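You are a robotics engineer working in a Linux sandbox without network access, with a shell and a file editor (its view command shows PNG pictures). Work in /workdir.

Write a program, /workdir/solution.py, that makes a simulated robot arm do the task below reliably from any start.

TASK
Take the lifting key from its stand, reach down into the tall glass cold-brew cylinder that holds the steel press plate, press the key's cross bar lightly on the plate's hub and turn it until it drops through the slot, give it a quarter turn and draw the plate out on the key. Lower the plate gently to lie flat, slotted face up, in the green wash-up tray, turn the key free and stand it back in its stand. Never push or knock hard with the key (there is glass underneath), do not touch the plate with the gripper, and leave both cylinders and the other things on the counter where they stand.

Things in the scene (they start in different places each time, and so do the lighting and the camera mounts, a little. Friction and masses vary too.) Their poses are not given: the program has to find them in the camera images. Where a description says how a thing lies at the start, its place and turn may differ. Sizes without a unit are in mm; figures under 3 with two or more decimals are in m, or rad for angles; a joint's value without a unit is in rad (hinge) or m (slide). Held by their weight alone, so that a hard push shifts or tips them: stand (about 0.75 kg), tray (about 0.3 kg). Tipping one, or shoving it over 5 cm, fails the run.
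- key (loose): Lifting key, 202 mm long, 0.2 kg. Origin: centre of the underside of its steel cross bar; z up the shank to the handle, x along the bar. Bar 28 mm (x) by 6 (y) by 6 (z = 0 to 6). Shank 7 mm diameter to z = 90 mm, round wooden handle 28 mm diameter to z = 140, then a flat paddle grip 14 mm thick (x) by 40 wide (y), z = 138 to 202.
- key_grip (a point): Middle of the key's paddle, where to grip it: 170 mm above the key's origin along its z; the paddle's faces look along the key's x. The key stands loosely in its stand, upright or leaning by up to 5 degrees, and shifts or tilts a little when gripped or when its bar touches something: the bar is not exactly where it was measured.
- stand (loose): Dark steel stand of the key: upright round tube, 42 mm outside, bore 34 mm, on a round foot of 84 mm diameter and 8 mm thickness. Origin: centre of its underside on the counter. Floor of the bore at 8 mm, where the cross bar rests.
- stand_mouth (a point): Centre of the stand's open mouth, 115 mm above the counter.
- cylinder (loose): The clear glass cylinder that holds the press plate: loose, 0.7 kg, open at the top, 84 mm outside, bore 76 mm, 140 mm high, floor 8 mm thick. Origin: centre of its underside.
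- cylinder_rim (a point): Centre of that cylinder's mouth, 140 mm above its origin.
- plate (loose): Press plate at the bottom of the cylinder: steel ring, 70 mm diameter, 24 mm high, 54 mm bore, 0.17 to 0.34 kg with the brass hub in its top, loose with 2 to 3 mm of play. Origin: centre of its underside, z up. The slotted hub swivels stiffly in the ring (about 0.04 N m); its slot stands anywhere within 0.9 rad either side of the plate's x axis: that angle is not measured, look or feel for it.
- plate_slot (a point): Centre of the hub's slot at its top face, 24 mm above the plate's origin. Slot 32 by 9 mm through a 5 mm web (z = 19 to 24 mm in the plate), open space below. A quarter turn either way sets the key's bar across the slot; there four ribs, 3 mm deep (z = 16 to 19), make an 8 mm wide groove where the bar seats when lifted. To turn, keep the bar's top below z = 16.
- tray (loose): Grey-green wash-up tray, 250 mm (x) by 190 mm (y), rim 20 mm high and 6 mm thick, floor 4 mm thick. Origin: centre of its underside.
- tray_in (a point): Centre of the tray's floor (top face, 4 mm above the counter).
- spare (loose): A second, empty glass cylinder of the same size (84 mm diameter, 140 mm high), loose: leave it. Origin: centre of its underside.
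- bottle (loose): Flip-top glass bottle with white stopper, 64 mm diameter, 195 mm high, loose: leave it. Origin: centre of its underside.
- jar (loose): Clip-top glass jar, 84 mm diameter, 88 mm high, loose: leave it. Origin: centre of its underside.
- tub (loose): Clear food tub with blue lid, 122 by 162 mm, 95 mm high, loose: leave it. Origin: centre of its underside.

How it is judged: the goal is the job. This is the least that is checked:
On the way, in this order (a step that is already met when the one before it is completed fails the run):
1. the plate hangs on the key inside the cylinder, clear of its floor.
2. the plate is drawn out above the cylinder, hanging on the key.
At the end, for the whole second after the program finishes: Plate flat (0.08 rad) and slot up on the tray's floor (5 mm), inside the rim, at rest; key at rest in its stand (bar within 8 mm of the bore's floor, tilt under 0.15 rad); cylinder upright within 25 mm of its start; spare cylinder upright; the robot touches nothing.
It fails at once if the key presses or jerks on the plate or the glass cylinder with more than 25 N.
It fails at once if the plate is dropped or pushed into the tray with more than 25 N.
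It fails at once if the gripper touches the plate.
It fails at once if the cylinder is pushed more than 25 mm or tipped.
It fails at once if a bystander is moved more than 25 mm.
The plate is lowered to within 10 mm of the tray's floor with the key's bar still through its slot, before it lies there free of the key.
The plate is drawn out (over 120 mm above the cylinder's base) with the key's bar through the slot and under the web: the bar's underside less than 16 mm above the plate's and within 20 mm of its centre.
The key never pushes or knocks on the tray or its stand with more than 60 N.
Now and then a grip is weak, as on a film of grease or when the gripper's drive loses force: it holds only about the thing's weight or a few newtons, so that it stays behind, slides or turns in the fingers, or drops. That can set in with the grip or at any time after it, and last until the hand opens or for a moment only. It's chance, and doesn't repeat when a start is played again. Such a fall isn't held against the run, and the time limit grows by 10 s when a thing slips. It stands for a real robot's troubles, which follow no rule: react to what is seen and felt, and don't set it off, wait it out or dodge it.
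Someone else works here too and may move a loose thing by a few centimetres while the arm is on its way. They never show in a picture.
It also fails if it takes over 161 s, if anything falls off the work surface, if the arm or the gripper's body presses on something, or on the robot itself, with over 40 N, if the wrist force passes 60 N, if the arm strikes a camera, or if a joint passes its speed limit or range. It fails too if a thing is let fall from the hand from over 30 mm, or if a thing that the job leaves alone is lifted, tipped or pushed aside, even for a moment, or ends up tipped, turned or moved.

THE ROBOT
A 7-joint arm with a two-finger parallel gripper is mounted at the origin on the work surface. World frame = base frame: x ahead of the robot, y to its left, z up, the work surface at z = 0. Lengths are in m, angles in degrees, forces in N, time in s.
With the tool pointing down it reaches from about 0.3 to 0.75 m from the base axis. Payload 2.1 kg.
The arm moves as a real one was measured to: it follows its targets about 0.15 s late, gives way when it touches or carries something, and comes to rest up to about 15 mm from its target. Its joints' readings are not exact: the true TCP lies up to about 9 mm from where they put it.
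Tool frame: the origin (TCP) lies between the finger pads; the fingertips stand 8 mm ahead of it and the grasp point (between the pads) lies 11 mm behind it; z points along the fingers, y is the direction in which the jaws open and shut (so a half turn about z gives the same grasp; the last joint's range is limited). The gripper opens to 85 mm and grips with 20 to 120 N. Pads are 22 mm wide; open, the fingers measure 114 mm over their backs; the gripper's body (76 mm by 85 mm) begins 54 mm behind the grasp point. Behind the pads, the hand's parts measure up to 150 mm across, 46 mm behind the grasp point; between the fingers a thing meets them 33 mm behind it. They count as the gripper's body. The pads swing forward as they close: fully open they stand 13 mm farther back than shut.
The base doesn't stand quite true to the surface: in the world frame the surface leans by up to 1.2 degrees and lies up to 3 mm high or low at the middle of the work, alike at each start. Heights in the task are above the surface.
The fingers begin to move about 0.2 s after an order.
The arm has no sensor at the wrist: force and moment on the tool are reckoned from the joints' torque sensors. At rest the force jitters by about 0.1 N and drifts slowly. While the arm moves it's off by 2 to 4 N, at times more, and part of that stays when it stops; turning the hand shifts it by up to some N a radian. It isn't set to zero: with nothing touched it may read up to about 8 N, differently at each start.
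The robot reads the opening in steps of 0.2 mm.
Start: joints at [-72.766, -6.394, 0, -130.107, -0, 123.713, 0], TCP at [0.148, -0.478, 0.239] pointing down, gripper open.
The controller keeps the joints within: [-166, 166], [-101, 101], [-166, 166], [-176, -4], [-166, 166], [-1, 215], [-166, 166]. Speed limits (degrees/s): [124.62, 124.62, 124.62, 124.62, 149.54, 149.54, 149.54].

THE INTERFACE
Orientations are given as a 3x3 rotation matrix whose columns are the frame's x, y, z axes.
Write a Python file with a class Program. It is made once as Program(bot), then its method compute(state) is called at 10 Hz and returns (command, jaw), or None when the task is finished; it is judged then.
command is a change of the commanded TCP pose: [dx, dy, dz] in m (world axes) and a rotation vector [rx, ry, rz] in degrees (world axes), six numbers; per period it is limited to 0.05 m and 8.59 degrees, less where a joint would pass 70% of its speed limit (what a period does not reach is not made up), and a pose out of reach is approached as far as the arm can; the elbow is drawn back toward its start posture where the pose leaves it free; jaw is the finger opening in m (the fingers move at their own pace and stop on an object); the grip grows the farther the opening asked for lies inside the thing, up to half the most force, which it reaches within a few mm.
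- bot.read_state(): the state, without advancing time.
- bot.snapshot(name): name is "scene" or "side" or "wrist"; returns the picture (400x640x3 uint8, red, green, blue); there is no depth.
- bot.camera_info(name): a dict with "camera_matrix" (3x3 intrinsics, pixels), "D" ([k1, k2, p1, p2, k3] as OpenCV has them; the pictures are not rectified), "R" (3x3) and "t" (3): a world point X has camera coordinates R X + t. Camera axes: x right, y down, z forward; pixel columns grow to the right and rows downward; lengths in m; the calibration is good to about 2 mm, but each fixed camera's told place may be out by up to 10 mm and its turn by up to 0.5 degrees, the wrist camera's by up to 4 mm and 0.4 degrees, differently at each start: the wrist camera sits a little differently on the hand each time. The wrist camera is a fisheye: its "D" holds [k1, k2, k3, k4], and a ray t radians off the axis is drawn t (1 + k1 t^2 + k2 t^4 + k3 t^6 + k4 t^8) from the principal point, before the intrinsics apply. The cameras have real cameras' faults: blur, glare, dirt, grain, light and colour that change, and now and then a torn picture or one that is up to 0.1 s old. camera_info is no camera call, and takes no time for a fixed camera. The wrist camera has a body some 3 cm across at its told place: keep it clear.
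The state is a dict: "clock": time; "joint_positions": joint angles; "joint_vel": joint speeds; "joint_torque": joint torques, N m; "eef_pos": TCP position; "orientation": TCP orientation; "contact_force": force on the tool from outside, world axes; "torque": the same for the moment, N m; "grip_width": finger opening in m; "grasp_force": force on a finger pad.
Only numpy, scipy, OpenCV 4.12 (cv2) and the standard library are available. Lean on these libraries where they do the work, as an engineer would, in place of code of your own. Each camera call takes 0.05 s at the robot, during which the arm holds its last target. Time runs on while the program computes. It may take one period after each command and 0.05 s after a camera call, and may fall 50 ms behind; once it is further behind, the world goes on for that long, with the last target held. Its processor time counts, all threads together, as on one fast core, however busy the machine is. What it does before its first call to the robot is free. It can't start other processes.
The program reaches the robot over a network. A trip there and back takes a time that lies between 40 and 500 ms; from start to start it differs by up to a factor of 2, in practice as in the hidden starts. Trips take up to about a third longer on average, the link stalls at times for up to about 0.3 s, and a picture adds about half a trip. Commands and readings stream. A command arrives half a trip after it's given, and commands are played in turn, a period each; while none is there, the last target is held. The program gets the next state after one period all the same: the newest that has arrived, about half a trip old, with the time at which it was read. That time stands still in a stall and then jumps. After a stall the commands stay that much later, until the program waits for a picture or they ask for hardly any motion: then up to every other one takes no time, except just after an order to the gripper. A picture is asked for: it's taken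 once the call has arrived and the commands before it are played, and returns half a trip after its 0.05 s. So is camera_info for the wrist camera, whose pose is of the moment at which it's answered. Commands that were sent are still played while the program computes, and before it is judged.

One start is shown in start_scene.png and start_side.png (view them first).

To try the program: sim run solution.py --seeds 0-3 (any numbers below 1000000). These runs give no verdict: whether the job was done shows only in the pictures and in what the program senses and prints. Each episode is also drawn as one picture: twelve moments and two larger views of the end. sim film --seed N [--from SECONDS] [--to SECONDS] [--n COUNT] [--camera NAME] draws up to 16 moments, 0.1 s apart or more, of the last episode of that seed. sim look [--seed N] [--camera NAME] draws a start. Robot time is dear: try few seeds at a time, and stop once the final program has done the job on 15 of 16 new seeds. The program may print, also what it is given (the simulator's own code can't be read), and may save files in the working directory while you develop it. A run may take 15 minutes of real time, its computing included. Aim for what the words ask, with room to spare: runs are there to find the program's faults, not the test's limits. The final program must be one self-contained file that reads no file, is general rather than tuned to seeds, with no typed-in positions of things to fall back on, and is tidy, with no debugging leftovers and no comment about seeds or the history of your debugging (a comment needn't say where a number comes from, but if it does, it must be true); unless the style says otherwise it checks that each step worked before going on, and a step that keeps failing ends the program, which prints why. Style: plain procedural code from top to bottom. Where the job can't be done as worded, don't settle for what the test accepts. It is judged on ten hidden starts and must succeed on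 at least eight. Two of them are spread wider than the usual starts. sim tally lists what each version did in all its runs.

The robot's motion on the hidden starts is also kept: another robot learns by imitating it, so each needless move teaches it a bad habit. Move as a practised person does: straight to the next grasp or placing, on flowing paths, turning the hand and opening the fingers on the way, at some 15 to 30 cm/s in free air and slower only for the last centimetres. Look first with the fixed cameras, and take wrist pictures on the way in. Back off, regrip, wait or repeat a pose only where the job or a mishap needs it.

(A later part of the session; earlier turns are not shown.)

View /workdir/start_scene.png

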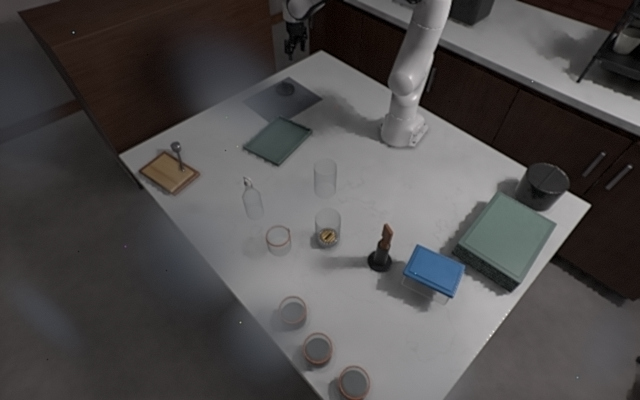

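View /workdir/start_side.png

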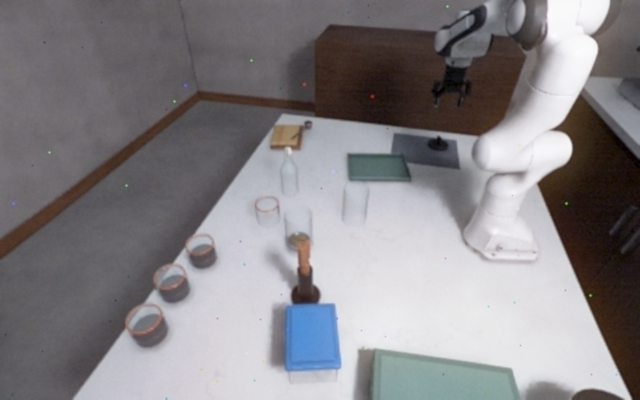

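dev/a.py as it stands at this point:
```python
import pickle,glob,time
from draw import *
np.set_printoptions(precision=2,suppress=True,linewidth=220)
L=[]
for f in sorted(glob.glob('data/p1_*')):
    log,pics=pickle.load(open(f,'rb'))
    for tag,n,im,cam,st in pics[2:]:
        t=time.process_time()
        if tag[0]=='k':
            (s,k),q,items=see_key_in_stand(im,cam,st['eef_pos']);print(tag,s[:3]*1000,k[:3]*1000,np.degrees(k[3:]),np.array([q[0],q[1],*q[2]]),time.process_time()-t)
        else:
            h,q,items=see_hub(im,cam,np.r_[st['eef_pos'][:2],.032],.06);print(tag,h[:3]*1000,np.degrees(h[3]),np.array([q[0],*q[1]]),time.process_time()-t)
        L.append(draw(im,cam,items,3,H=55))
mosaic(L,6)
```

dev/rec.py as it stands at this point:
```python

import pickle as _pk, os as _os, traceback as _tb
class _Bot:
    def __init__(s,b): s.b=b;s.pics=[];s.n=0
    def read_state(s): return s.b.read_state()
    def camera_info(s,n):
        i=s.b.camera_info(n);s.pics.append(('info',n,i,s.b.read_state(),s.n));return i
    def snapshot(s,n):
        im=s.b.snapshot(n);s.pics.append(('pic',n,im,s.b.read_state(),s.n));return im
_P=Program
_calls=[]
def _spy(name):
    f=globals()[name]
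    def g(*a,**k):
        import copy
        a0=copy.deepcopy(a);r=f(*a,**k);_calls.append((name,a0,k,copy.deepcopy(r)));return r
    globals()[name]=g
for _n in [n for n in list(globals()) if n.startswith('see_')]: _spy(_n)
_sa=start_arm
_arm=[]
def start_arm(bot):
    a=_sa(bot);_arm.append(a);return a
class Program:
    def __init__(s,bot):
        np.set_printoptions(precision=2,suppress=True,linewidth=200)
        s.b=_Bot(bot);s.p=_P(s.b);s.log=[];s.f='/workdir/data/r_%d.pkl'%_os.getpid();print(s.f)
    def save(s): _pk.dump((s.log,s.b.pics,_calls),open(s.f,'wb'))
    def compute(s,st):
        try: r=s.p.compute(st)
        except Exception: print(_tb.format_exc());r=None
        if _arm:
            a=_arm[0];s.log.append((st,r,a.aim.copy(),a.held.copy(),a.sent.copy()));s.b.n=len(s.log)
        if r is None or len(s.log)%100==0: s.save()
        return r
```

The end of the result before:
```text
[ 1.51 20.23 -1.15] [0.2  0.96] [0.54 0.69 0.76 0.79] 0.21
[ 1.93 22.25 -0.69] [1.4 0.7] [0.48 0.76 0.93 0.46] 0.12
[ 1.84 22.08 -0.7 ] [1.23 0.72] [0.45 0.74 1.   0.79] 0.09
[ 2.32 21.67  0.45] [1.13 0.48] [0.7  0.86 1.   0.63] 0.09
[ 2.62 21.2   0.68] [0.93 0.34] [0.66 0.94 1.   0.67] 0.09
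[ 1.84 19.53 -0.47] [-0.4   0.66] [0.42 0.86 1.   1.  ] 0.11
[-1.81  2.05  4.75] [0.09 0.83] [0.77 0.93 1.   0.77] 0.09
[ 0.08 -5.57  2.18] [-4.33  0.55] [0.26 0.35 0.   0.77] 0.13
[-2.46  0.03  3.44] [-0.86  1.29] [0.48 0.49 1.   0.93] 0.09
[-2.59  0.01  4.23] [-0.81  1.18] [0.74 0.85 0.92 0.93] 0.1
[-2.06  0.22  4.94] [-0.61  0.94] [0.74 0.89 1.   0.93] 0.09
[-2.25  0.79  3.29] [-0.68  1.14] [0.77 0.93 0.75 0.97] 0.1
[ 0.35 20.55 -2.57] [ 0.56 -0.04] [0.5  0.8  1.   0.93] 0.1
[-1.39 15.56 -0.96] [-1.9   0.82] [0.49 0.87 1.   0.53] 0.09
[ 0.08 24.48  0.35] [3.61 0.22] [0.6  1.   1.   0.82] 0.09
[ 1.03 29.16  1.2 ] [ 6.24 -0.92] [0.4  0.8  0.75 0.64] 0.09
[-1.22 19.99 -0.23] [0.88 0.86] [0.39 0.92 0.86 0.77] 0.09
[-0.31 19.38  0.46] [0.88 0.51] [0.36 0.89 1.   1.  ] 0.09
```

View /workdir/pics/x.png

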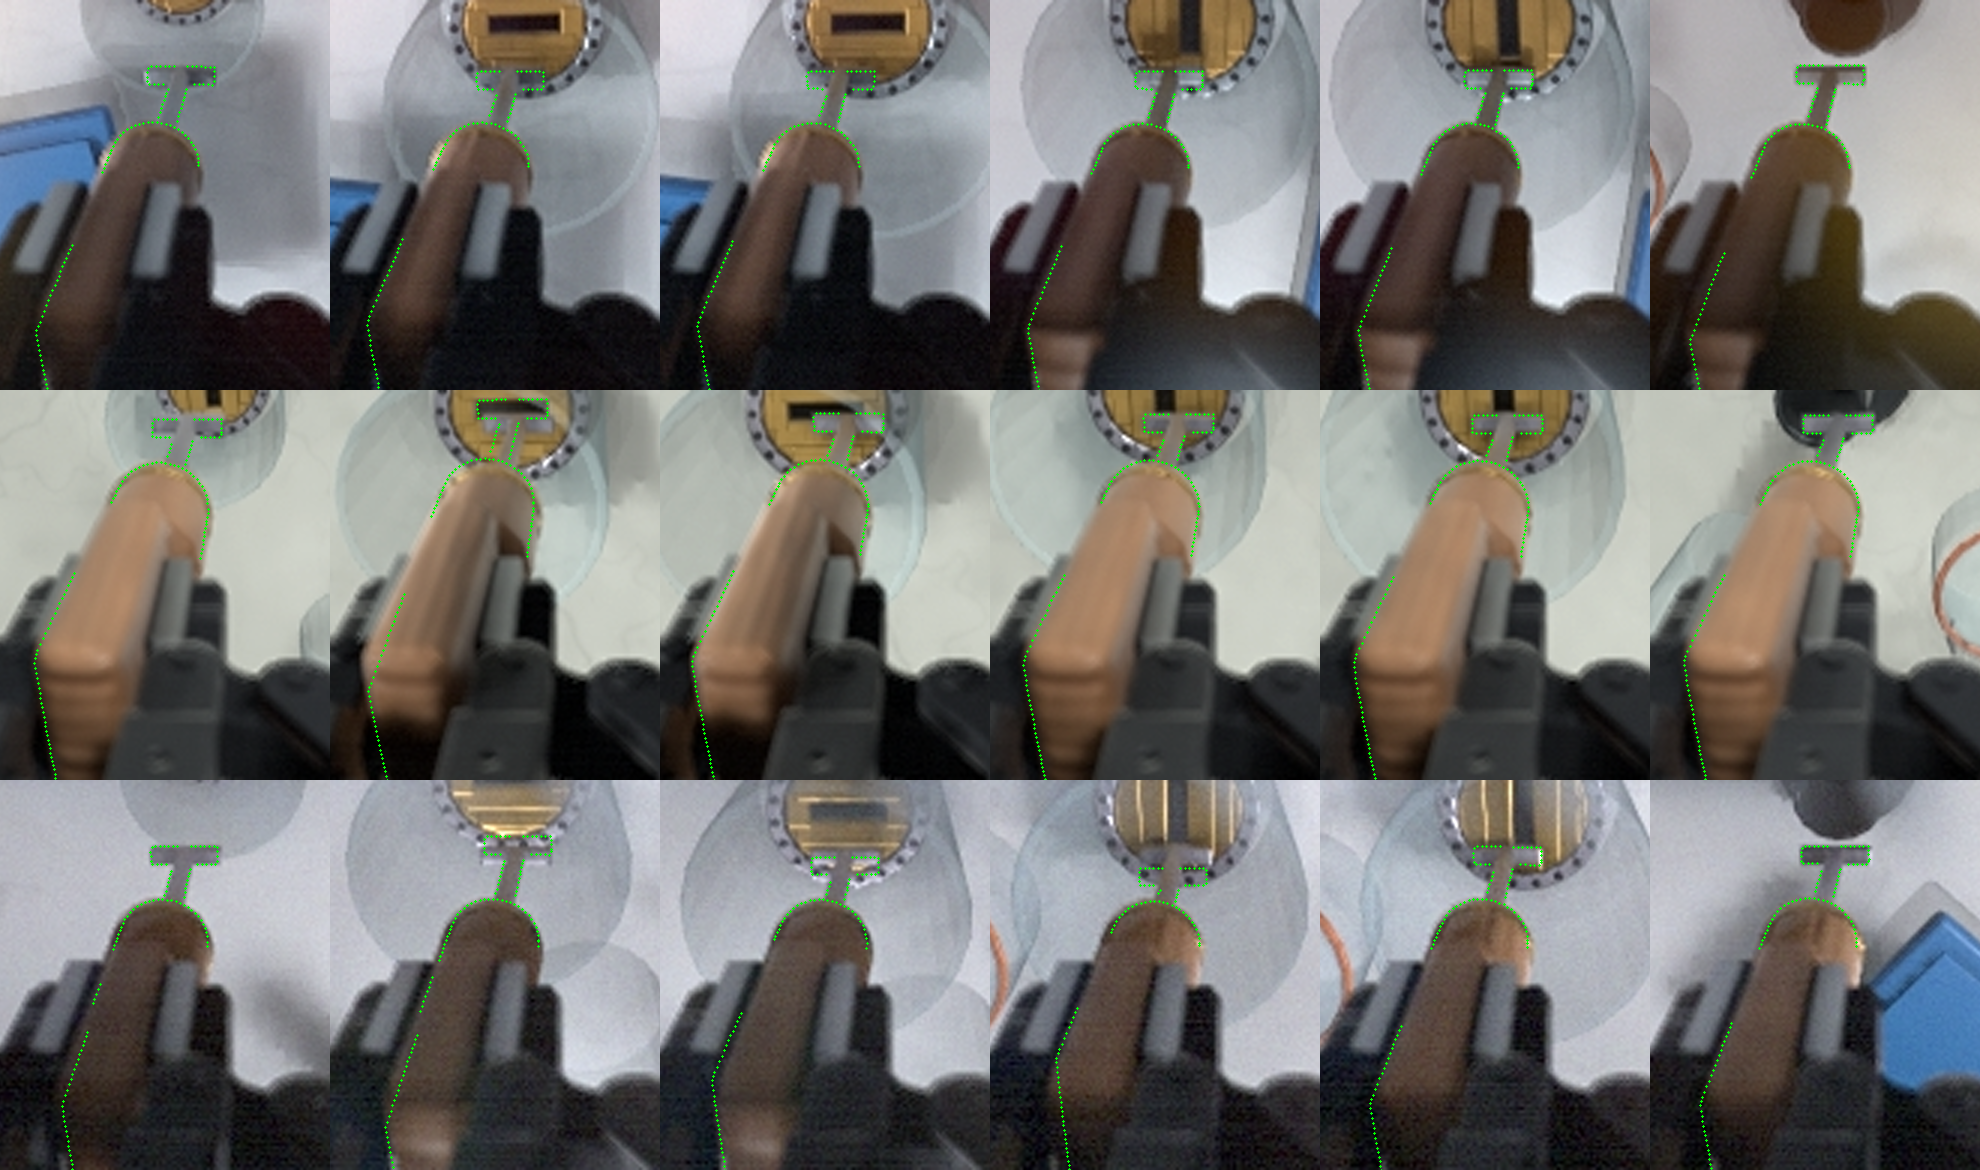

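```bash
cd /workdir; cat > solution.py <<'E'
"""Draw the press plate out of the cold-brew cylinder with the lifting key and lay it in the tray.

A pose is six numbers: position, turn about z, lean about x and y (m, rad). Arm moves are given as
poses of the key; with the hand empty, of a key imagined in the grip. Steps that move the arm are
generators: they yield one command per period and are sent the next state.
"""
from types import SimpleNamespace

import cv2
import numpy as np
from scipy.optimize import least_squares
from scipy.spatial.transform import Rotation as Rot


class Failed(Exception):
    """A step keeps failing; the text says which."""


class Slipped(Exception):
    """The key is no longer held well enough to go on."""


# ---------------------------------------------------------------- geometry

UP = np.array([0.0, 0.0, 1.0])
QUARTER = np.pi / 2
GRIP_HEIGHT = 0.178     # on the paddle; leaves room between its top and the palm
CARRY_HEIGHT = 0.225    # of the bar; a hanging plate clears the bottle
HUB_TOP = 0.024         # above the plate's underside
HANG = 0.011            # the hub's top above the bar's underside when the plate hangs
MOUTH = 0.115
BORE_FLOOR = 0.008
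TRAY_FLOOR = 0.004
# The key's frame in the tool's frame when it is gripped as planned.
HAND = np.array([[0, 1, 0, 0], [1, 0, 0, 0], [0, 0, -1, GRIP_HEIGHT - 0.011], [0, 0, 0, 1.0]])


def ring(radius, *heights):
    a = np.linspace(0, 2 * np.pi, 48, endpoint=False)
    return np.vstack([np.c_[radius * np.cos(a), radius * np.sin(a), np.full(len(a), z)] for z in heights])


def block(dx, dy, *heights):
    return np.array([[x * dx / 2, y * dy / 2, z] for x in (-1, 1) for y in (-1, 1) for z in heights])


# Convex parts as clouds of corner points.
BAR = block(0.028, 0.006, 0, 0.006)
SHANK = ring(0.0035, 0.006, 0.090)
HANDLE = ring(0.014, 0.090, 0.140)
ROUNDING = np.vstack([ring(0.003 * np.cos(a), 0.003 * np.sin(a))[::6] for a in np.radians([-90, -45, 0, 45, 90])])
PADDLE = (block(0.008, 0.034, 0.141, 0.199)[:, None] + ROUNDING).reshape(-1, 3)
FOOT = ring(0.042, 0, BORE_FLOOR)
TUBE = ring(0.021, BORE_FLOOR, MOUTH)
HUB = ring(0.027, 0)
SLOT = block(0.032, 0.009, 0)
TRAY = block(0.250, 0.190, 0, 0.020)
NEAR_FINGER = block(0.030, 0.022, GRIP_HEIGHT - 0.019, 0.25) + [-0.022, 0, 0]
GRIPPER = block(0.16, 0.06, GRIP_HEIGHT - 0.019, 0.26) + [0, 0.01, 0]


def pose(xy, z, yaw=0.0, lean=(0.0, 0.0)):
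    return np.r_[xy[:2], z, yaw, lean]


def matrix(p):
    T = np.eye(4)
    T[:3, :3] = cv2.Rodrigues(np.array([p[4], p[5], 0.0]))[0] @ cv2.Rodrigues(p[3] * UP)[0]
    T[:3, 3] = p[:3]
    return T


def nearest(angle, to, period=np.pi):
    return to + (angle - to + period / 2) % period - period / 2


def pose_of(T, near_yaw):
    lean = Rot.align_vectors([T[:3, 2]], [UP])[0]
    yaw = (lean.inv() * Rot.from_matrix(T[:3, :3])).as_rotvec()[2]
    return np.r_[T[:3, 3], nearest(yaw, near_yaw, 2 * np.pi), lean.as_rotvec()[:2]]


def place(points, p):
    return points @ matrix(p)[:3, :3].T + p[:3]


def twist(to, start):
    return np.r_[to[:3, 3] - start[:3, 3], Rot.from_matrix(to[:3, :3] @ start[:3, :3].T).as_rotvec()]


def along(yaw):
    return np.array([np.cos(yaw), np.sin(yaw)])


def distance(a, b):
    return np.linalg.norm(a[:2] - b[:2])


# ---------------------------------------------------------------- pictures

def project(cam, points):
    """Pixels of points. Fixed cameras' pictures are undistorted beforehand."""
    p = points.reshape(-1, 3) @ cam["R"].T + cam["t"]
    flat = p[:, :2] / np.maximum(p[:, 2:], 1e-3)
    K = cam["camera_matrix"]
    if len(cam["D"]) == 4 and len(flat):
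        pixels = cv2.fisheye.distortPoints(flat[None], K, cam["D"])
    else:
        pixels = flat * np.diag(K)[:2] + K[:2, 2]
    return pixels.reshape(points.shape[:-1] + (2,))


def sample(image, pixels):
    return cv2.remap(image, pixels.astype(np.float32), None, cv2.INTER_LINEAR, borderMode=cv2.BORDER_REPLICATE)


def level_grid(centre, half, cell):
    n = round(half / cell)
    return np.dstack([*np.mgrid[-n:n + 1, -n:n + 1] * cell, np.zeros((2 * n + 1,) * 2)]) + centre


def develop(image, cam, counter):
    """Colour maps of a picture, balanced so that the counter, seen at the given points, is white."""
    image = image.astype(np.float32)
    patch = sample(image, project(cam, counter)).reshape(-1, 3)
    light = patch.sum(axis=1)
    low, high = np.percentile(light, [60, 90])
    image = image / np.maximum(np.median(patch[(light >= low) & (light <= high)], axis=0), 1)
    image = cv2.GaussianBlur(image, (0, 0), 0.6)
    r, g, b = cv2.split(image)
    grey, warm = (r + g + b) / 3, r - (g + b) / 2
    r2, g2, b2 = cv2.split(cv2.GaussianBlur(image, (0, 0), 0.6) / (3 * grey + 0.15)[..., None])
    red, yellow = r2 - g2, np.minimum(r2, g2) - b2

    def ramp(value, low, high):
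        return np.clip((value - low) / (high - low), 0, 1)

    return SimpleNamespace(
        cam=cam, grey=grey, warm=warm, yellow=(r + g) / 2 - b, shade=-np.log(grey + 0.1),
        colour=cv2.merge([grey, 2 * warm]),
        dark=ramp(np.maximum(np.maximum(r, g), b), 0.7, 0.4),
        wood=ramp(red, 0.015, 0.07) * ramp(red - yellow, -0.06, -0.02),
        brass=ramp(yellow, 0.005, 0.06) * ramp(red - yellow, 0.03, 0.0),
        green=ramp(-red, 0.01, 0.04) * ramp(g2 - b2, -0.04, -0.01) * ramp(g, 0.85, 0.7))


def hull(cam, part, p):
    pixels = project(cam, place(part, p)).astype(np.float32)
    order = cv2.convexHull(pixels, returnPoints=False)[:, 0]
    return part[order], pixels[order]


def outline(cam, part, p, covers):
    """Uncovered points of a part's silhouette (in its own frame), their pixels and outward normals."""
    corners, pixels = (np.vstack([a, a[:1]]) for a in hull(cam, part, p))
    run = np.r_[0, np.cumsum(np.linalg.norm(np.diff(pixels, axis=0), axis=1))]
    at = np.arange(0.5, run[-1], max(1.5, run[-1] / 150))
    points, ahead = (np.column_stack([np.interp(at + d, run, c) for c in corners.T]) for d in (0, 0.1))
    pixels = project(cam, place(points, p))
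    heading = project(cam, place(ahead, p)) - pixels
    normals = heading[:, ::-1] * [1, -1] / (np.linalg.norm(heading, axis=1, keepdims=True) + 1e-9)
    free = np.all((pixels > 5) & (pixels < [635, 395]), axis=1)
    for cover in covers:
        shape = hull(cam, *cover)[1]
        free &= [cv2.pointPolygonTest(shape, tuple(spot), True) < -1.5 for spot in pixels]
    return points[free], pixels[free], normals[free]


def find_edges(image, pixels, normals, reach):
    """Where the map falls (a colour map: changes) most steeply along each normal, and a weight for it."""
    if len(pixels) == 0:
        return pixels, np.zeros(0)
    steps = np.arange(-reach - 1, reach + 1.01, 0.25)
    spots = pixels[:, None] + steps[:, None] * normals[:, None]
    profile = sum(sample(image, spots + k * normals[:, None, ::-1] * [1, -1]) for k in (-1, 0, 1)) / 3
    fall, steps = profile[:, :-6] - profile[:, 6:], steps[3:-3]
    fall = np.linalg.norm(fall, axis=2) if fall.ndim == 3 else fall
    best = np.argmax(fall * np.exp(-0.5 * (steps / reach) ** 2), axis=1)
    steepest = fall[np.arange(len(best)), best]
    weight = np.maximum(fall - steepest[:, None] / 2, 0) * (np.abs(steps - steps[best][:, None]) <= 1.5)
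    shift = (weight * steps).sum(axis=1) / (weight.sum(axis=1) + 1e-9)
    return pixels + shift[:, None] * normals, np.clip(steepest / (abs(np.percentile(steepest, 60)) + 0.02), 0, 1)


def fit(cam, model, start, spread, reaches):
    """Fit model(x), a list of (part, pose, map, covers), to the picture's edges.

    spread is how far x may be expected from start. Returns x and each part's share of matching outline."""
    start, spread = np.array(start, float), np.array(spread, float)
    z = np.zeros(len(start))
    for reach in reaches:
        found = []
        for part, p, image, covers in model(start + z * spread):
            points, pixels, normals = outline(cam, part, p, covers)
            found.append((points, normals, *find_edges(image, pixels, normals, reach)))
        weights = np.concatenate([f[3] for f in found])

        def misses(z):
            return [((project(cam, place(points, item[1])) - edges) * normals).sum(axis=1)
                    for item, (points, normals, edges, _) in zip(model(start + z * spread), found)]

        def cost(z):
            miss = np.concatenate(misses(z)) / (reach / 4)
            return np.r_[np.sign(miss) * np.sqrt(np.log1p(miss ** 2)) * weights * reach / 4, z]

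        z = least_squares(cost, z, max_nfev=4, xtol=1e-2).x
    shares = [np.sum((np.abs(m) < 1) & (f[3] > 0.3)) / max(len(m), 1) for m, f in zip(misses(z), found)]
    return start + z * spread, np.array(shares)


def search(cam, tint, parts, start, radius, yaws):
    """Slide the parts' silhouette level over a tint map. Returns the best pose and its score for each yaw."""
    middle = place(parts[0], start).mean(axis=0)
    cell = np.linalg.norm(cam["R"] @ middle + cam["t"]) / cam["camera_matrix"][0, 0]
    cloud = np.vstack(parts)
    half = np.hypot(*cloud[:, :2].T).max() + 0.8 * np.ptp(cloud[:, 2]) + 5 * cell
    view = sample(tint, project(cam, level_grid(middle, half + radius, cell)))
    lookup = project(cam, level_grid(middle, half, cell))
    poses, scores = [], []
    for yaw in yaws:
        trial = pose(start, start[2], yaw, start[4:])
        mask = np.zeros(tint.shape, np.uint8)
        for part in parts:
            cv2.fillConvexPoly(mask, np.round(hull(cam, part, trial)[1] * 16).astype(np.int32), 255, shift=4)
        shape = sample(mask, lookup).astype(np.float32) / 255
        match = cv2.matchTemplate(view, 2 * shape - cv2.dilate(shape, np.ones((9, 9))), cv2.TM_CCORR)
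        _, score, _, (j, i) = cv2.minMaxLoc(match)
        trial[:2] += (np.array([i, j]) - (np.array(match.shape) - 1) / 2) * cell
        poses.append(trial)
        scores.append(score / max(shape.sum(), 1))
    return poses, np.array(scores)


def best_match(*args):
    poses, scores = search(*args)
    return poses[np.argmax(scores)], scores.max()


def contrast(cam, items, poses, gap):
    """For each pose, how sharply the maps change across the items' outlines."""
    poses = np.array(poses)
    turns = (Rot.from_rotvec(np.c_[poses[:, 4:], 0 * poses[:, 3]]) * Rot.from_rotvec(poses[:, 3:4] * UP)).as_matrix()
    total = np.zeros(len(poses))
    for part, p, image, covers in items:
        points, _, normals = outline(cam, part, p, covers)
        if len(points):
            pixels = project(cam, points @ turns.transpose(0, 2, 1) + poses[:, None, :3])
            fall = sample(image, pixels - gap * normals) - sample(image, pixels + gap * normals)
            total += (np.sqrt(np.linalg.norm(fall, axis=2)) if fall.ndim == 3 else fall).sum(axis=1)
    return total


# ---------------------------------------------------------------- finding things

CELL = 0.005
WORK = level_grid([0.25, 0, 0], 0.65, CELL)[110:]
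REACHED = (np.hypot(WORK[..., 0], WORK[..., 1]) > 0.28) & (np.hypot(WORK[..., 0], WORK[..., 1]) < 0.8)
HALF_TURN = np.arange(18) * np.pi / 18


def disc_mean(plan, radius):
    kernel = cv2.getStructuringElement(cv2.MORPH_ELLIPSE, (2 * round(radius / CELL) + 1,) * 2)
    return cv2.filter2D(plan, -1, kernel / kernel.sum())


def blobs(view, tint, height, radius):
    """Plan of the counter: how much a disc at this height stands out in the tint map."""
    plan = sample(tint, project(view.cam, WORK + height * UP))
    return np.maximum(disc_mean(plan, radius) - disc_mean(plan, 2 * radius), 0)


def peak(plan):
    at = np.unravel_index(np.argmax(plan * REACHED), plan.shape)
    return WORK[at], plan[at]


def fixed_views(bot):
    views = []
    for name in ("scene", "side"):
        cam = bot.camera_info(name)
        image = cv2.undistort(cv2.medianBlur(bot.snapshot(name), 3), cam["camera_matrix"], cam["D"])
        views.append(develop(image, cam, level_grid([0.45, 0.05, 0], 0.3, 0.015)))
    return views


def see_site(views):
    """Rough poses of the stand (with the key's yaw), the hub and the tray from the fixed cameras."""
    stand, stand_score = peak(sum(disc_mean(np.sqrt(blobs(v, v.dark, BORE_FLOOR, 0.04) * blobs(v, v.wood, 0.165, 0.025)),
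                                            0.01) for v in views))
    plates = sum(disc_mean(np.sqrt(blobs(v, v.brass, 0.032, 0.025) * blobs(v, 1 - v.grey, 0.025, 0.035)), 0.01)
                 for v in views)
    hub, hub_score = peak(plates * (np.linalg.norm(WORK - stand, axis=2) > 0.07))
    key_yaws = sum(search(v.cam, v.wood, [PADDLE], pose(stand, BORE_FLOOR), 0.03, HALF_TURN)[1] for v in views)
    green = sum(sample(v.green, project(v.cam, WORK + 0.012 * UP)) for v in views) / len(views)
    tray, tray_score = None, -np.inf
    for yaw in HALF_TURN:
        kernel = np.zeros((81, 81), np.float32)
        for grown, value in ((1.22, -1.5), (1, 1)):
            corners = place(TRAY * grown, pose([0, 0], 0, yaw))[:, 1::-1] / CELL + 40
            cv2.fillConvexPoly(kernel, cv2.convexHull(np.round(corners).astype(np.int32)), value)
        spot, score = peak(cv2.filter2D(green, -1, kernel / np.sum(kernel > 0), borderType=cv2.BORDER_REPLICATE))
        if score > tray_score:
            tray, tray_score = pose(spot, 0, yaw), score
    site = SimpleNamespace(stand=pose(stand, 0), key_yaw=HALF_TURN[np.argmax(key_yaws)], hub=pose(hub, 0.032), tray=tray)
    return site, np.array([stand_score, hub_score, tray_score])


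def stand_model(view, stand, covers):
    return [(FOOT, stand, view.shade, [(TUBE, stand)] + covers), (TUBE, stand, view.shade, [(FOOT, stand)] + covers)]


def see_key_in_stand(view, guess):
    """Poses of the stand and of the key in it, and whether they match the picture."""
    key, score = best_match(view.cam, view.wood, [PADDLE], pose(guess, guess[2] + BORE_FLOOR), 0.08, HALF_TURN)
    stand, _ = best_match(view.cam, np.maximum(view.dark, view.wood), [FOOT, TUBE], pose(key, guess[2]), 0.025, [0])

    def poses(x):
        """x: the stand's position, the key's yaw and lean, its offset in the stand's mouth."""
        key = np.r_[x[:3] + BORE_FLOOR * UP, x[3:6]]
        key[:2] += x[6:] - matrix(key)[:2, 2] * (MOUTH - BORE_FLOOR)
        return pose(x, x[2]), key

    def model(x):
        stand, key = poses(x)
        return [(PADDLE, key, view.warm, [(HANDLE, key)]), (showing, key, view.warm, [(PADDLE, key)]),
                *stand_model(view, stand, [(PADDLE, key)])]

    showing = ring(0.014, MOUTH - BORE_FLOOR, 0.140)
    off = key[:2] - stand[:2]
    x, shares = fit(view.cam, model, np.r_[stand[:3], key[3], -off[1] / 0.2, off[0] / 0.2, off / 5],
                    [0.01, 0.01, 0.008, 0.3, 0.04, 0.04, 0.001, 0.001], (7, 4, 3, 2))
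    return *poses(x), score > 0.35 and shares[0] > 0.45 and shares[2] > 0.5


def see_empty_stand(view, guess):
    stand, score = best_match(view.cam, view.dark, [FOOT, TUBE], guess, 0.08, [0])
    x, shares = fit(view.cam, lambda x: stand_model(view, np.r_[x[:3], 0, x[3:]], view.covers), np.r_[stand[:3], 0, 0],
                    [0.01, 0.01, 0.005, 0.01, 0.01], (6, 3, 2))
    return np.r_[x[:3], 0, x[3:]], score > 0.2 and shares[0] > 0.5


def see_hub(view, guess, radius, height_spread, yaw_known):
    """Pose of the slot's centre (x along the slot), and whether it matches the picture."""
    def model(x):
        return [(HUB, np.r_[x, 0, 0], view.yellow, view.covers), (SLOT, np.r_[x, 0, 0], -view.yellow, view.covers)]

    hub, score = best_match(view.cam, view.brass, [HUB], pose(guess, guess[2]), radius, [guess[3]])
    x, _ = fit(view.cam, lambda x: model(x)[:1], hub[:4], [0.005, 0.005, height_spread, 1], (4, 2))
    yaws = guess[3] + (np.linspace(-0.25, 0.25, 11) if yaw_known else np.linspace(-QUARTER, QUARTER, 61))
    x[3] = yaws[np.argmax(contrast(view.cam, model(x)[1:], [pose(x, x[2], yaw) for yaw in yaws], 0) +
                          [-sample(view.yellow, project(view.cam, place(SLOT_FLOOR, pose(x, x[2], yaw)))).sum() for yaw in yaws])]
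    x, shares = fit(view.cam, model, x, [0.005, 0.005, height_spread, 0.2], (2, 2))
    return np.r_[x, 0, 0], score > 0.2 and shares[0] > 0.6


SLOT_FLOOR = level_grid([0, 0, 0], 0.014, 0.002)[:, 6:9]


def see_tray(view, guess):
    tray, score = best_match(view.cam, view.green, [TRAY], guess, 0.07, guess[3] + np.linspace(-0.3, 0.3, 7))
    x, shares = fit(view.cam, lambda x: [(TRAY, np.r_[x, 0, 0], view.shade, view.covers)], tray[:4],
                    [0.02, 0.02, 0.01, 0.2], (10, 5, 3, 2))
    return np.r_[x, 0, 0], score > 0.2 and shares[0] > 0.4


def see_key_in_hand(view, last, with_bar):
    """The key's pose in the hand's frame, and whether it matches the picture."""
    cam = view.hand_cam

    def key(x):
        """x: the top of the shank, and the bar's level offset from there."""
        axis = np.r_[-x[3:], 0.09] / np.linalg.norm(np.r_[x[3:], 0.09])
        return np.r_[x[:3] - 0.09 * axis, 0, -axis[1], axis[0]]

    def model(x, wood=view.warm):
        p, finger = key(x), (NEAR_FINGER, np.zeros(6))
        return [(HANDLE, p, wood, [(PADDLE, p), finger]), (PADDLE, p, wood, [(HANDLE, p), finger]),
                (SHANK, p, view.colour, [(HANDLE, p), (BAR if with_bar else ring(0.006, 0, 0.03), p)]),
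                (BAR, p, view.colour, [(SHANK, p)])][:4 if with_bar else 3]

    def best(tries, items, gap):
        return tries[np.argmax(contrast(cam, items, [key(x) for x in tries], gap))]

    top = place(0.09 * UP, last)
    x = np.r_[top, 0, last[1] - top[1]]
    x = best([x + [u, v, 0, 0, v / 2] for u in np.arange(-5, 6) / 1000 for v in np.arange(-30, 31) / 1000],
             model(x, view.wood)[:1] + model(x)[:1], 2.5)
    x, _ = fit(cam, lambda x: model(x)[:2], x, [0.003, 0.003, 0.001, 0.0001, 0.006], (5, 3))
    if with_bar:
        x = best([x + [0, 0, 0, u, v] for u in np.arange(-4, 5) / 2000 for v in np.arange(-18, 19) / 2000], model(x)[2:], 1)
    x, shares = fit(cam, model, x, [0.003, 0.003, 0.0005, 0.001, 0.002], (3, 2, 2))
    return key(x), shares


# ---------------------------------------------------------------- the arm

# Modified DH figures (a, d, alpha); the stiffness and joint friction are a fit to the arm's measured response.
LINKS = [(0, 0.333, 0), (0, 0, -90), (0, 0.316, 90), (0.0825, 0, 90), (-0.0825, 0.384, -90), (0, 0, 90), (0.088, 0, 90)]
JOINT_STIFFNESS = np.diag([40.0, 30, 50, 26, 36, 26, 10])
TOOL_STIFFNESS = np.diag([500.0, 500, 500, 7.7, 7.7, 7.7])
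FRICTION = np.array([0.35, 0.84, 0.35, 0.61, 0.0, 1.04, 0.25])
FAST = 0.28


def tool(state):
    T = np.eye(4)
    T[:3, :3], T[:3, 3] = state["orientation"], state["eef_pos"]
    return T


def start_arm(bot):
    asked = bot.read_state()["clock"]
    lens = bot.camera_info("wrist")
    state = bot.read_state()
    camera = np.eye(4)
    camera[:3, :3], camera[:3, 3] = lens["R"], lens["t"]
    return SimpleNamespace(
        bot=bot, state=state, trip=state["clock"] - asked, lens=lens, mount=camera @ tool(state) @ HAND,
        sent=tool(state), aim=pose_of(tool(state) @ HAND, -np.pi), jaw=0.06, holding=False, key=np.zeros(6),
        drag=np.zeros(7), load=np.zeros(7), rested=state["joint_positions"])


def steered(arm):
    """The steered frame in the tool's frame: at the bar, and ignoring a small lean of the key in the fingers."""
    lean = arm.key[4] - np.clip(arm.key[4], -0.025, 0.025)
    return HAND @ matrix(pose(arm.key, arm.key[2], 0, (lean, 0)))


def where(arm):
    return pose_of(tool(arm.state) @ steered(arm), arm.aim[3])


def jacobian_and_stiffness(state):
    T, axes, origins = np.eye(4), [], []
    for (a, d, alpha), q in zip(LINKS, state["joint_positions"]):
        T = T @ matrix([a, 0, 0, 0, np.radians(alpha), 0]) @ matrix([0, 0, d, np.radians(q), 0, 0])
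        axes.append(T[:3, 2])
        origins.append(T[:3, 3])
    J = np.vstack([np.cross(axes, state["eef_pos"] - np.array(origins)).T, np.transpose(axes)])
    return J, J.T @ TOOL_STIFFNESS @ J + JOINT_STIFFNESS


def send(arm, change):
    arm.state = yield np.r_[change[:3], np.degrees(change[3:])], arm.jaw
    if arm.holding and arm.state["grip_width"] < 0.009:
        raise Slipped("the key has left the fingers")


def step(arm, aim):
    """Command one period's move, leading the aim by what friction and load will hold the arm back."""
    J, K = jacobian_and_stiffness(arm.state)
    back = np.linalg.inv(steered(arm))
    target = matrix(aim) @ back
    travel = np.linalg.pinv(J) @ twist(target, matrix(arm.aim) @ back)
    arm.drag = np.clip(arm.drag + travel / 0.0007, -1, 1)
    change = twist(target, arm.sent) + J @ np.linalg.solve(K, arm.load + FRICTION * arm.drag)
    change /= max(1, np.linalg.norm(change[:3]) / 0.045, np.linalg.norm(change[3:]) / 0.14)
    arm.sent[:3, 3] += change[:3]
    arm.sent[:3, :3] = Rot.from_rotvec(change[3:]).as_matrix() @ arm.sent[:3, :3]
    arm.aim = aim
    yield from send(arm, change)


def hold(arm, periods):
    for _ in range(periods):
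        yield from send(arm, np.zeros(6))


def glide(arm, *legs, blend=0.03, guard=12.0):
    """Follow legs of (pose, speed) in one flowing move. Stops and returns False if the vertical force passes guard."""
    scale = np.array([1, 1, 1, 0.2, 0.2, 0.2])
    corners = np.array([arm.aim] + [p for p, _ in legs]) * scale
    run = np.r_[0, np.cumsum(np.linalg.norm(np.diff(corners, axis=0), axis=1) + 1e-6)]
    at = np.linspace(0, run[-1], 300)
    window = np.minimum(blend, np.minimum(at, run[-1] - at))[:, None] * np.linspace(-1, 1, 15)
    path = np.column_stack([np.interp(at[:, None] + window, run, c).mean(axis=1) for c in corners.T]) / scale
    limit = np.array([speed for _, speed in legs])[np.maximum(np.searchsorted(run, at) - 1, 0)]
    limit[[0, -1]] = 0
    speed = np.sqrt((limit ** 2 + 2 * 0.45 * np.abs(at[:, None] - at)).min(axis=1))
    time = np.r_[0, np.cumsum(2 * np.diff(at) / (speed[1:] + speed[:-1]))]
    resting = arm.state["contact_force"][2]
    for t in np.linspace(0, time[-1], max(3, int(np.ceil(time[-1] * 10))) + 1)[1:]:
        yield from step(arm, np.array([np.interp(t, time, c) for c in path.T]))
        if abs(arm.state["contact_force"][2] - resting) > guard:
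            return False
    return True


def settle(arm, played=False):
    """Wait until the commands are played and the arm has come to rest."""
    ready = arm.state["clock"] + (0 if played else arm.trip + 0.25)
    for _ in range(25):
        before = arm.state
        yield from hold(arm, 1)
        span = arm.state["clock"] - before["clock"]
        moved = np.linalg.norm(twist(tool(arm.state) @ HAND, tool(before) @ HAND) * [1, 1, 1, 0.1, 0.1, 0.1])
        if arm.state["clock"] >= ready and moved < 0.004 * span:
            return


def anchor(arm, pressing=False):
    """At rest, make the measured pose the start of the next move; when pressing, keep the aimed height."""
    J, K = jacobian_and_stiffness(arm.state)
    stuck = np.abs(arm.state["joint_positions"] - arm.rested) < 0.02
    arm.drag = np.where(stuck, 0.85 * arm.drag, arm.drag)
    arm.rested = arm.state["joint_positions"]
    here = where(arm)
    arm.aim = pose(here, arm.aim[2] if pressing else here[2], here[3], here[4:])
    lead = twist(arm.sent, matrix(arm.aim) @ np.linalg.inv(steered(arm)))
    arm.load = K @ np.linalg.pinv(J) @ lead - FRICTION * arm.drag


def picture(arm):
    yield from hold(arm, 3)
    image = arm.bot.snapshot("wrist")
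    arm.state = arm.bot.read_state()
    hand = tool(arm.state) @ HAND
    world = arm.mount @ np.linalg.inv(hand)
    view = develop(image, dict(arm.lens, R=world[:3, :3], t=world[:3, 3]),
                   level_grid(np.r_[hand[:2, 3] - 0.08 * hand[:2, 1], 0], 0.2, 0.01))
    view.hand, view.hand_cam = hand, dict(arm.lens, R=arm.mount[:3, :3], t=arm.mount[:3, 3])
    key = pose_of(hand @ matrix(arm.key), 0)
    view.covers = [(GRIPPER, pose_of(hand, 0))] + [(part, key) for part in (BAR, SHANK, HANDLE) if arm.holding]
    return view


def resume(arm, pressing=False):
    """After a picture, get ready to move on."""
    arm.state = arm.bot.read_state()
    yield from settle(arm, played=True)
    anchor(arm, pressing)


def easy_yaw(xy):
    """The yaw at which the last joint is in the middle of its range."""
    return np.arctan2(xy[1], xy[0]) - QUARTER


def carry_pose(xy, yaw):
    """At carrying height, or as high as the arm reaches there."""
    rise = np.sqrt(max(0.705 ** 2 - (np.hypot(*xy[:2]) - 0.088) ** 2, 0.07))
    return pose(xy, min(CARRY_HEIGHT, rise - 0.106), yaw)


# ---------------------------------------------------------------- the job

def note(arm, *what):
    print("%.1f" % arm.state["clock"], *[w * 1000 if isinstance(w, np.ndarray) and len(w) == 6 else w for w in what])


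def survey(bot):
    site, scores = see_site(fixed_views(bot))
    print(site, scores)
    return site


def take_key(arm, site):
    yaw = nearest(site.key_yaw, easy_yaw(site.stand))
    middle = (arm.aim + pose(site.stand, 0.15, yaw)) / 2
    middle[:2] *= max(1, 0.42 / np.hypot(*middle[:2]))
    yield from glide(arm, (middle, FAST), (pose(site.stand, 0.08, yaw), FAST), blend=0.25)
    view = yield from picture(arm)
    site.stand, key, seen = see_key_in_stand(view, site.stand)
    note(arm, "hover", where(arm) - arm.aim, "stand", site.stand, "key", key, seen)
    yield from resume(arm)
    key[3] = nearest(key[3], arm.aim[3])
    above = np.r_[place(0.052 * UP, key), key[3:]]
    yield from glide(arm, (above, 0.15), (key, 0.1), blend=0.012)
    arm.jaw = 0.0
    for _ in range(25):
        yield from hold(arm, 1)
        if arm.state["grasp_force"] > 30 or arm.state["grip_width"] < 0.009:
            break
    note(arm, "grip", where(arm) - key, arm.state["grip_width"], arm.state["grasp_force"])
    arm.key = pose([0, 0], key[2] - where(arm)[2])
    arm.holding = True
    anchor(arm)


def measure_key(arm, view):
    key, shares = see_key_in_hand(view, arm.key, True)
    note(arm, "in hand", key, shares)
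    arm.key = key


def check_key(arm, view, with_bar):
    key, shares = see_key_in_hand(view, arm.key, with_bar)
    note(arm, "   check", key - arm.key, shares)


def centre_camera(arm):
    """The pads centre the key, so its offset across them is the camera's own."""
    arm.mount = arm.mount @ matrix(pose([arm.key[0], 0], 0))
    arm.key[0] = 0


def go_to_cylinder(arm, site):
    yaw = arm.aim[3]
    over = site.hub[:2] + 0.012 * along(yaw + QUARTER)
    yield from glide(arm, (pose(site.stand, site.stand[2] + 0.05, yaw), 0.1), (pose(site.stand, 0.12, yaw), 0.2),
                     (carry_pose(site.stand, yaw), FAST), (pose(over, 0.195, yaw), FAST), blend=0.05)
    view = yield from picture(arm)
    note(arm, "over cyl", where(arm) - arm.aim)
    measure_key(arm, view)
    site.hub, seen = see_hub(view, site.hub, 0.08, 0.01, False)
    note(arm, "hub", site.hub, seen)
    site.hub[:2] -= arm.key[0] * along(yaw)
    centre_camera(arm)
    yield from resume(arm)


def insert_key(arm, site):
    options = [(nearest(site.hub[3], arm.aim[3]) + k * np.pi, way) for k in (-1, 0, 1) for way in (-1, 1)]
    easy = easy_yaw(site.hub)
    slot, way = min(options, key=lambda o: abs(o[0] - 0.35 * o[1] - arm.aim[3]) + 0.3 * abs(o[0] + o[1] * QUARTER - easy)
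                    + 10 * (max(abs(o[0] - 0.35 * o[1] - easy), abs(o[0] + o[1] * QUARTER - easy)) > 2.3))
    hub = site.hub
    hub[3] = slot
    askew = slot - 0.35 * way
    yield from glide(arm, (pose(hub, 0.155, arm.aim[3] + (askew - arm.aim[3]) / 4), 0.2),
                     (pose(hub, hub[2] + 0.025, askew), 0.2), blend=0.02)
    view = yield from picture(arm)
    note(arm, "low", where(arm) - arm.aim)
    check_key(arm, view, True)
    hub, seen = see_hub(view, hub, 0.02, 0.005, True)
    note(arm, "hub", hub, seen)
    yield from resume(arm)
    lean = arm.aim[4:]
    depth = hub[2] - 0.002
    for _ in range(4):
        yield from glide(arm, (pose(hub, depth, askew, lean), 0.035))
        yield from settle(arm)
        note(arm, "land", where(arm) - arm.aim, arm.state["contact_force"])
        if where(arm)[2] - depth > 0.002:
            break
        depth -= 0.004
    top = where(arm)[2]
    hub, seen = see_hub(view, pose(hub, top, hub[3]), 0.01, 0.0001, True)
    note(arm, "hub at touch", hub)
    for attempt in range(5):
        anchor(arm, pressing=True)
        yield from glide(arm, (pose(hub, top - 0.005, hub[3], arm.aim[4:]), 0.09))
        yield from settle(arm)
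        note(arm, "turned", where(arm) - arm.aim, "drop", round((top - where(arm)[2]) * 1000, 1), arm.state["contact_force"])
        if where(arm)[2] < top - 0.002:
            break
        view = yield from picture(arm)
        check_key(arm, view, True)
        hub, seen = see_hub(view, hub, 0.01, 0.0001, True)
        note(arm, "hub", hub, seen)
        yield from resume(arm, True)
    else:
        raise Failed("no drop")
    anchor(arm, pressing=True)
    site.hub = hub
    return way


def line_up(arm, site, yaw, tolerance):
    """With the bar under the web, centre it in the hub at the given turn from the slot."""
    for _ in range(4):
        view = yield from picture(arm)
        view.covers = view.covers[:1] + view.covers[2:]
        note(arm, "under", where(arm) - arm.aim, arm.state["contact_force"])
        check_key(arm, view, False)
        site.hub, seen = see_hub(view, site.hub, 0.015, 0.0001, True)
        hub = site.hub
        yield from resume(arm)
        miss = hub - arm.aim
        note(arm, "hub", hub, seen, "miss along/across", miss[:2] @ along(hub[3]) * 1000, miss[:2] @ along(hub[3] + QUARTER) * 1000,
             np.degrees(miss[3] + yaw), miss[2] * 1000)
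        if abs(miss[:2] @ along(hub[3])) < tolerance and abs(miss[3] + yaw) < 0.035:
            return
        yield from glide(arm, (pose(hub, min(arm.aim[2] + 0.0015, hub[2] - 0.0155), hub[3] + yaw, arm.aim[4:]), 0.02))


def hook_plate(arm, site, way):
    hub, lean = site.hub, arm.aim[4:]
    yield from glide(arm, (pose(hub, hub[2] - 0.021, hub[3], lean), 0.04),
                     (pose(hub, hub[2] - 0.018, hub[3] + way * QUARTER, lean), 0.22), blend=0.002)
    yield from line_up(arm, site, way * QUARTER, 0.0007)
    hub = site.hub
    yield from glide(arm, (pose(hub, hub[2] - 0.010, hub[3] + way * QUARTER, arm.aim[4:]), 0.025),
                     (pose(hub, hub[2] + 0.015, hub[3] + way * QUARTER, arm.aim[4:]), 0.06), blend=0.002)
    view = yield from picture(arm)
    view.covers = view.covers[:1] + view.covers[2:]
    here = where(arm)
    note(arm, "lifted", here - arm.aim, arm.state["contact_force"])
    check_key(arm, view, False)
    hanging, seen = see_hub(view, pose(here, here[2] + HANG, hub[3]), 0.03, 0.0001, True)
    note(arm, "hanging", hanging - here, seen)
    yield from resume(arm)
    return way


def lay_plate(arm, site):
    yaw = arm.aim[3]
    easy = easy_yaw(site.tray)
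    end = np.clip(yaw, easy - 1.7, easy + 1.7)
    yield from glide(arm, (pose(site.hub, 0.15, yaw), 0.16), (carry_pose(site.hub, yaw), 0.22), (carry_pose(site.tray, end), FAST),
                     (pose(site.tray, 0.07, end), FAST), blend=0.045)
    view = yield from picture(arm)
    here = where(arm)
    view.covers = view.covers[:1] + view.covers[2:]
    note(arm, "over tray", here - arm.aim, arm.state["contact_force"])
    check_key(arm, view, False)
    hanging, seen = see_hub(view, pose(here, here[2] + HANG, site.hub[3] + end - yaw), 0.03, 0.0001, True)
    note(arm, "hanging", hanging - here, seen)
    site.tray, seen = see_tray(view, site.tray)
    note(arm, "tray", site.tray, seen)
    yield from resume(arm)
    spot = here[:2] if distance(here, site.tray) < 0.03 else site.tray[:2]
    floor = site.tray[2] + TRAY_FLOOR
    depth = floor - 0.003
    yield from glide(arm, (pose(spot, floor + 0.025, end), 0.12), (pose(spot, depth, end), 0.03), blend=0.005)
    for _ in range(4):
        yield from settle(arm)
        note(arm, "floor", where(arm) - arm.aim, arm.state["contact_force"])
        if where(arm)[2] - depth > 0.003:
            break
        depth -= 0.005
        yield from glide(arm, (pose(spot, depth, end), 0.03))
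    here = where(arm)
    site.hub = pose(here, here[2] + HUB_TOP, hanging[3])
    anchor(arm, pressing=True)


def free_key(arm, site):
    hub = site.hub
    hub[3] = nearest(hub[3], arm.aim[3] + 0.5 * np.sign(easy_yaw(hub) - arm.aim[3]))
    yield from glide(arm, (pose(hub, hub[2] - 0.020, arm.aim[3], arm.aim[4:]), 0.04),
                     (pose(hub, hub[2] - 0.018, hub[3], arm.aim[4:]), 0.22), blend=0.002)
    yield from line_up(arm, site, 0, 0.001)
    hub = site.hub
    yield from glide(arm, (pose(hub, hub[2] + 0.008, hub[3], arm.aim[4:]), 0.035))
    view = yield from picture(arm)
    note(arm, "out", where(arm) - arm.aim, arm.state["contact_force"])
    check_key(arm, view, True)
    left, seen = see_hub(view, hub, 0.03, 0.0001, True)
    note(arm, "left", left - hub, seen)
    yield from resume(arm)


def return_key(arm, site):
    yaw, stand = arm.aim[3], site.stand
    end = np.clip(yaw, easy_yaw(stand) - 1.9, easy_yaw(stand) + 1.9)
    over = stand[:2] + 0.008 * along(end + QUARTER)
    yield from glide(arm, (carry_pose(arm.aim, yaw), FAST), (carry_pose(over, end), FAST), (pose(over, 0.175, end), FAST), blend=0.06)
    view = yield from picture(arm)
    check_key(arm, view, True)
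    stand, seen = see_empty_stand(view, stand)
    note(arm, "stand", stand, seen)
    yield from resume(arm)
    mouth = place(MOUTH * UP, stand)
    yield from glide(arm, (pose(mouth, mouth[2] + 0.012, end), 0.12), (pose(mouth, mouth[2] - 0.010, end), 0.05), blend=0.01)
    yield from settle(arm)
    note(arm, "mouth", where(arm) - arm.aim, arm.state["contact_force"])
    anchor(arm)
    floor = stand[2] + BORE_FLOOR
    yield from glide(arm, (pose(mouth, floor + 0.025, end), 0.14), (pose(mouth, floor - 0.003, end), 0.04), blend=0.005)
    yield from settle(arm)
    note(arm, "floor", where(arm) - arm.aim, arm.state["contact_force"])
    arm.holding, arm.jaw = False, 0.06
    for _ in range(20):
        yield from hold(arm, 1)
        if arm.state["grip_width"] > 0.03:
            break
    arm.key = np.zeros(6)
    anchor(arm)
    yield from glide(arm, (pose(arm.aim, stand[2] + 0.08, end), 0.2))
    view = yield from picture(arm)
    note(arm, "end", *see_key_in_stand(view, pose(stand, stand[2])))


def job(bot):
    arm = start_arm(bot)
    try:
        site = survey(bot)
        yield from take_key(arm, site)
        yield from go_to_cylinder(arm, site)
        way = yield from insert_key(arm, site)
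        yield from hook_plate(arm, site, way)
        yield from lay_plate(arm, site)
        yield from free_key(arm, site)
        yield from return_key(arm, site)
    except (Failed, Slipped) as reason:
        print("Stopped:", reason)


class Program:
    def __init__(self, bot):
        self.steps = job(bot)
        self.begun = False

    def compute(self, state):
        begun, self.begun = self.begun, True
        try:
            return self.steps.send(state if begun else None)
        except StopIteration:
            return None
E
python3 - <<'E'
s=open('/workdir/dev/rec.py').read()
s=s.replace("a.held.copy()","a.key.copy()")
s=s.replace("""a0=copy.deepcopy(a);r=f(*a,**k);_calls.append((name,a0,k,copy.deepcopy(r)));return r""",
"""v=a[0];m={} if isinstance(v,list) else {x:copy.deepcopy(y) for x,y in vars(v).items() if not(isinstance(y,np.ndarray) and y.size>1000)}
        a0=copy.deepcopy(a[1:]);_last[:]=[];r=f(*a,**k);_calls.append((name,len(_arm[0].bot.pics)-1,m,a0,copy.deepcopy(r),list(_last)));return r""")
s=s.replace("_sa=start_arm","""_last=[];_fit=fit
def fit(cam,model,*a):
    x,sh=_fit(cam,model,*a);_last[:]=[cam,[(p,q,None,c) for p,q,_,c in model(x)],sh];return x,sh
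_sa=start_arm""")
open('/workdir/dev/rec.py','w').write(s)
E
cat > dev/go.sh <<'E'
cd /workdir; cat solution.py dev/rec.py > dev/traced.py; sim run dev/traced.py --seeds $1 | tee -a dev/runs.log
E
cat > dev/show.py <<'E'
import pickle,sys;sys.path.insert(0,'/workdir')
from solution import *
def draw(img,cam,items,S=3,H=48):
    ps=[outline(cam,p,q,cov)[1] for p,q,_,cov in items];a=np.vstack(ps)
    c=((a.min(0)+a.max(0))/2).astype(int);h=int(min(199,max(H,np.ptp(a,axis=0).max()/2+6)));s=S*H/h
    x0,y0=np.clip(c-h,0,[640-2*h,400-2*h]);im=img[y0:y0+2*h,x0:x0+2*h].astype(np.float32)
    im=(im*200/np.percentile(im,92)).clip(0,255).astype(np.uint8)
    im=cv2.resize(im[...,::-1],(2*H*S,)*2,interpolation=cv2.INTER_CUBIC)
    for p in a: cv2.circle(im,tuple(np.round((p-[x0,y0]+.5)*s-.5).astype(int)),1,(0,255,0),-1)
    return im
def mosaic(L,n,f='/workdir/pics/x.png'):
    L=L+[L[0]*0]*(-len(L)%n)
    cv2.imwrite(f,np.vstack([np.hstack(L[i:i+n]) for i in range(0,len(L),n)]))
if __name__=='__main__':
    L=[];only=sys.argv[1]
    for f in sys.argv[2:]:
        log,pics,calls=pickle.load(open(f'/workdir/data/r_{f}.pkl','rb'))
        for name,k,m,a,r,last in calls:
            if last and (only=='all' or any(o in name for o in only.split(','))):
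                im=draw(pics[k][2],last[0],last[1]);cv2.putText(im,'%s %s %.1f'%(f,name[4:],pics[k][3]['clock']),(2,14),0,.45,(0,0,255),1)
                cv2.putText(im,str(last[2].round(2)),(2,282),0,.45,(0,255,255),1);L.append(im)
    mosaic(L,7)
E
cat > dev/a.py <<'E'
import pickle,glob,sys,time;sys.path.insert(0,'/workdir')
from solution import *
np.set_printoptions(precision=2,suppress=True,linewidth=220)
for f in sorted(glob.glob('data/p0_*')):
    d=pickle.load(open(f,'rb'));t=time.process_time()
    b=SimpleNamespace(camera_info=lambda n:d[n+'_info'],snapshot=lambda n:d[n][0])
    s,q=see_site(fixed_views(b));print(s.stand[:2],np.degrees(s.key_yaw).round(),s.hub[:2],s.tray[:4],q,time.process_time()-t)
E
OMP_NUM_THREADS=1 python3 dev/a.py
```

```text
[ 0.43 -0.07] 160.0 [0.52 0.12] [ 0.55 -0.24  0.    0.35] [0.72 0.46 0.76] 0.792649661
[0.56 0.21] 0.0 [0.43 0.37] [ 0.47 -0.16  0.    0.17] [0.76 0.52 0.86] 0.43353776600000016
[0.54 0.04] 0.0 [0.54 0.27] [ 0.43 -0.29  0.    0.  ] [0.73 0.51 0.85] 0.40842387700000016
[0.6  0.13] 130.0 [0.48 0.12] [ 0.47 -0.27  0.    0.  ] [0.8  0.31 0.8 ] 0.41396867299999984
[0.66 0.1 ] 0.0 [0.49 0.07] [ 0.53 -0.41  0.    0.  ] [0.67 0.34 0.81] 0.4103332850000001
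[0.46 0.21] 170.0 [0.42 0.1 ] [ 0.46 -0.2   0.    0.17] [0.75 0.24 0.83] 0.417189488
[0.49 0.36] 0.0 [0.62 0.07] [ 0.59 -0.33  0.    2.79] [0.75 0.48 0.78] 0.41514870699999973
[0.52 0.18] 140.0 [0.58 0.06] [ 0.44 -0.27  0.    0.  ] [0.53 0.38 0.84] 0.40463076800000053
```

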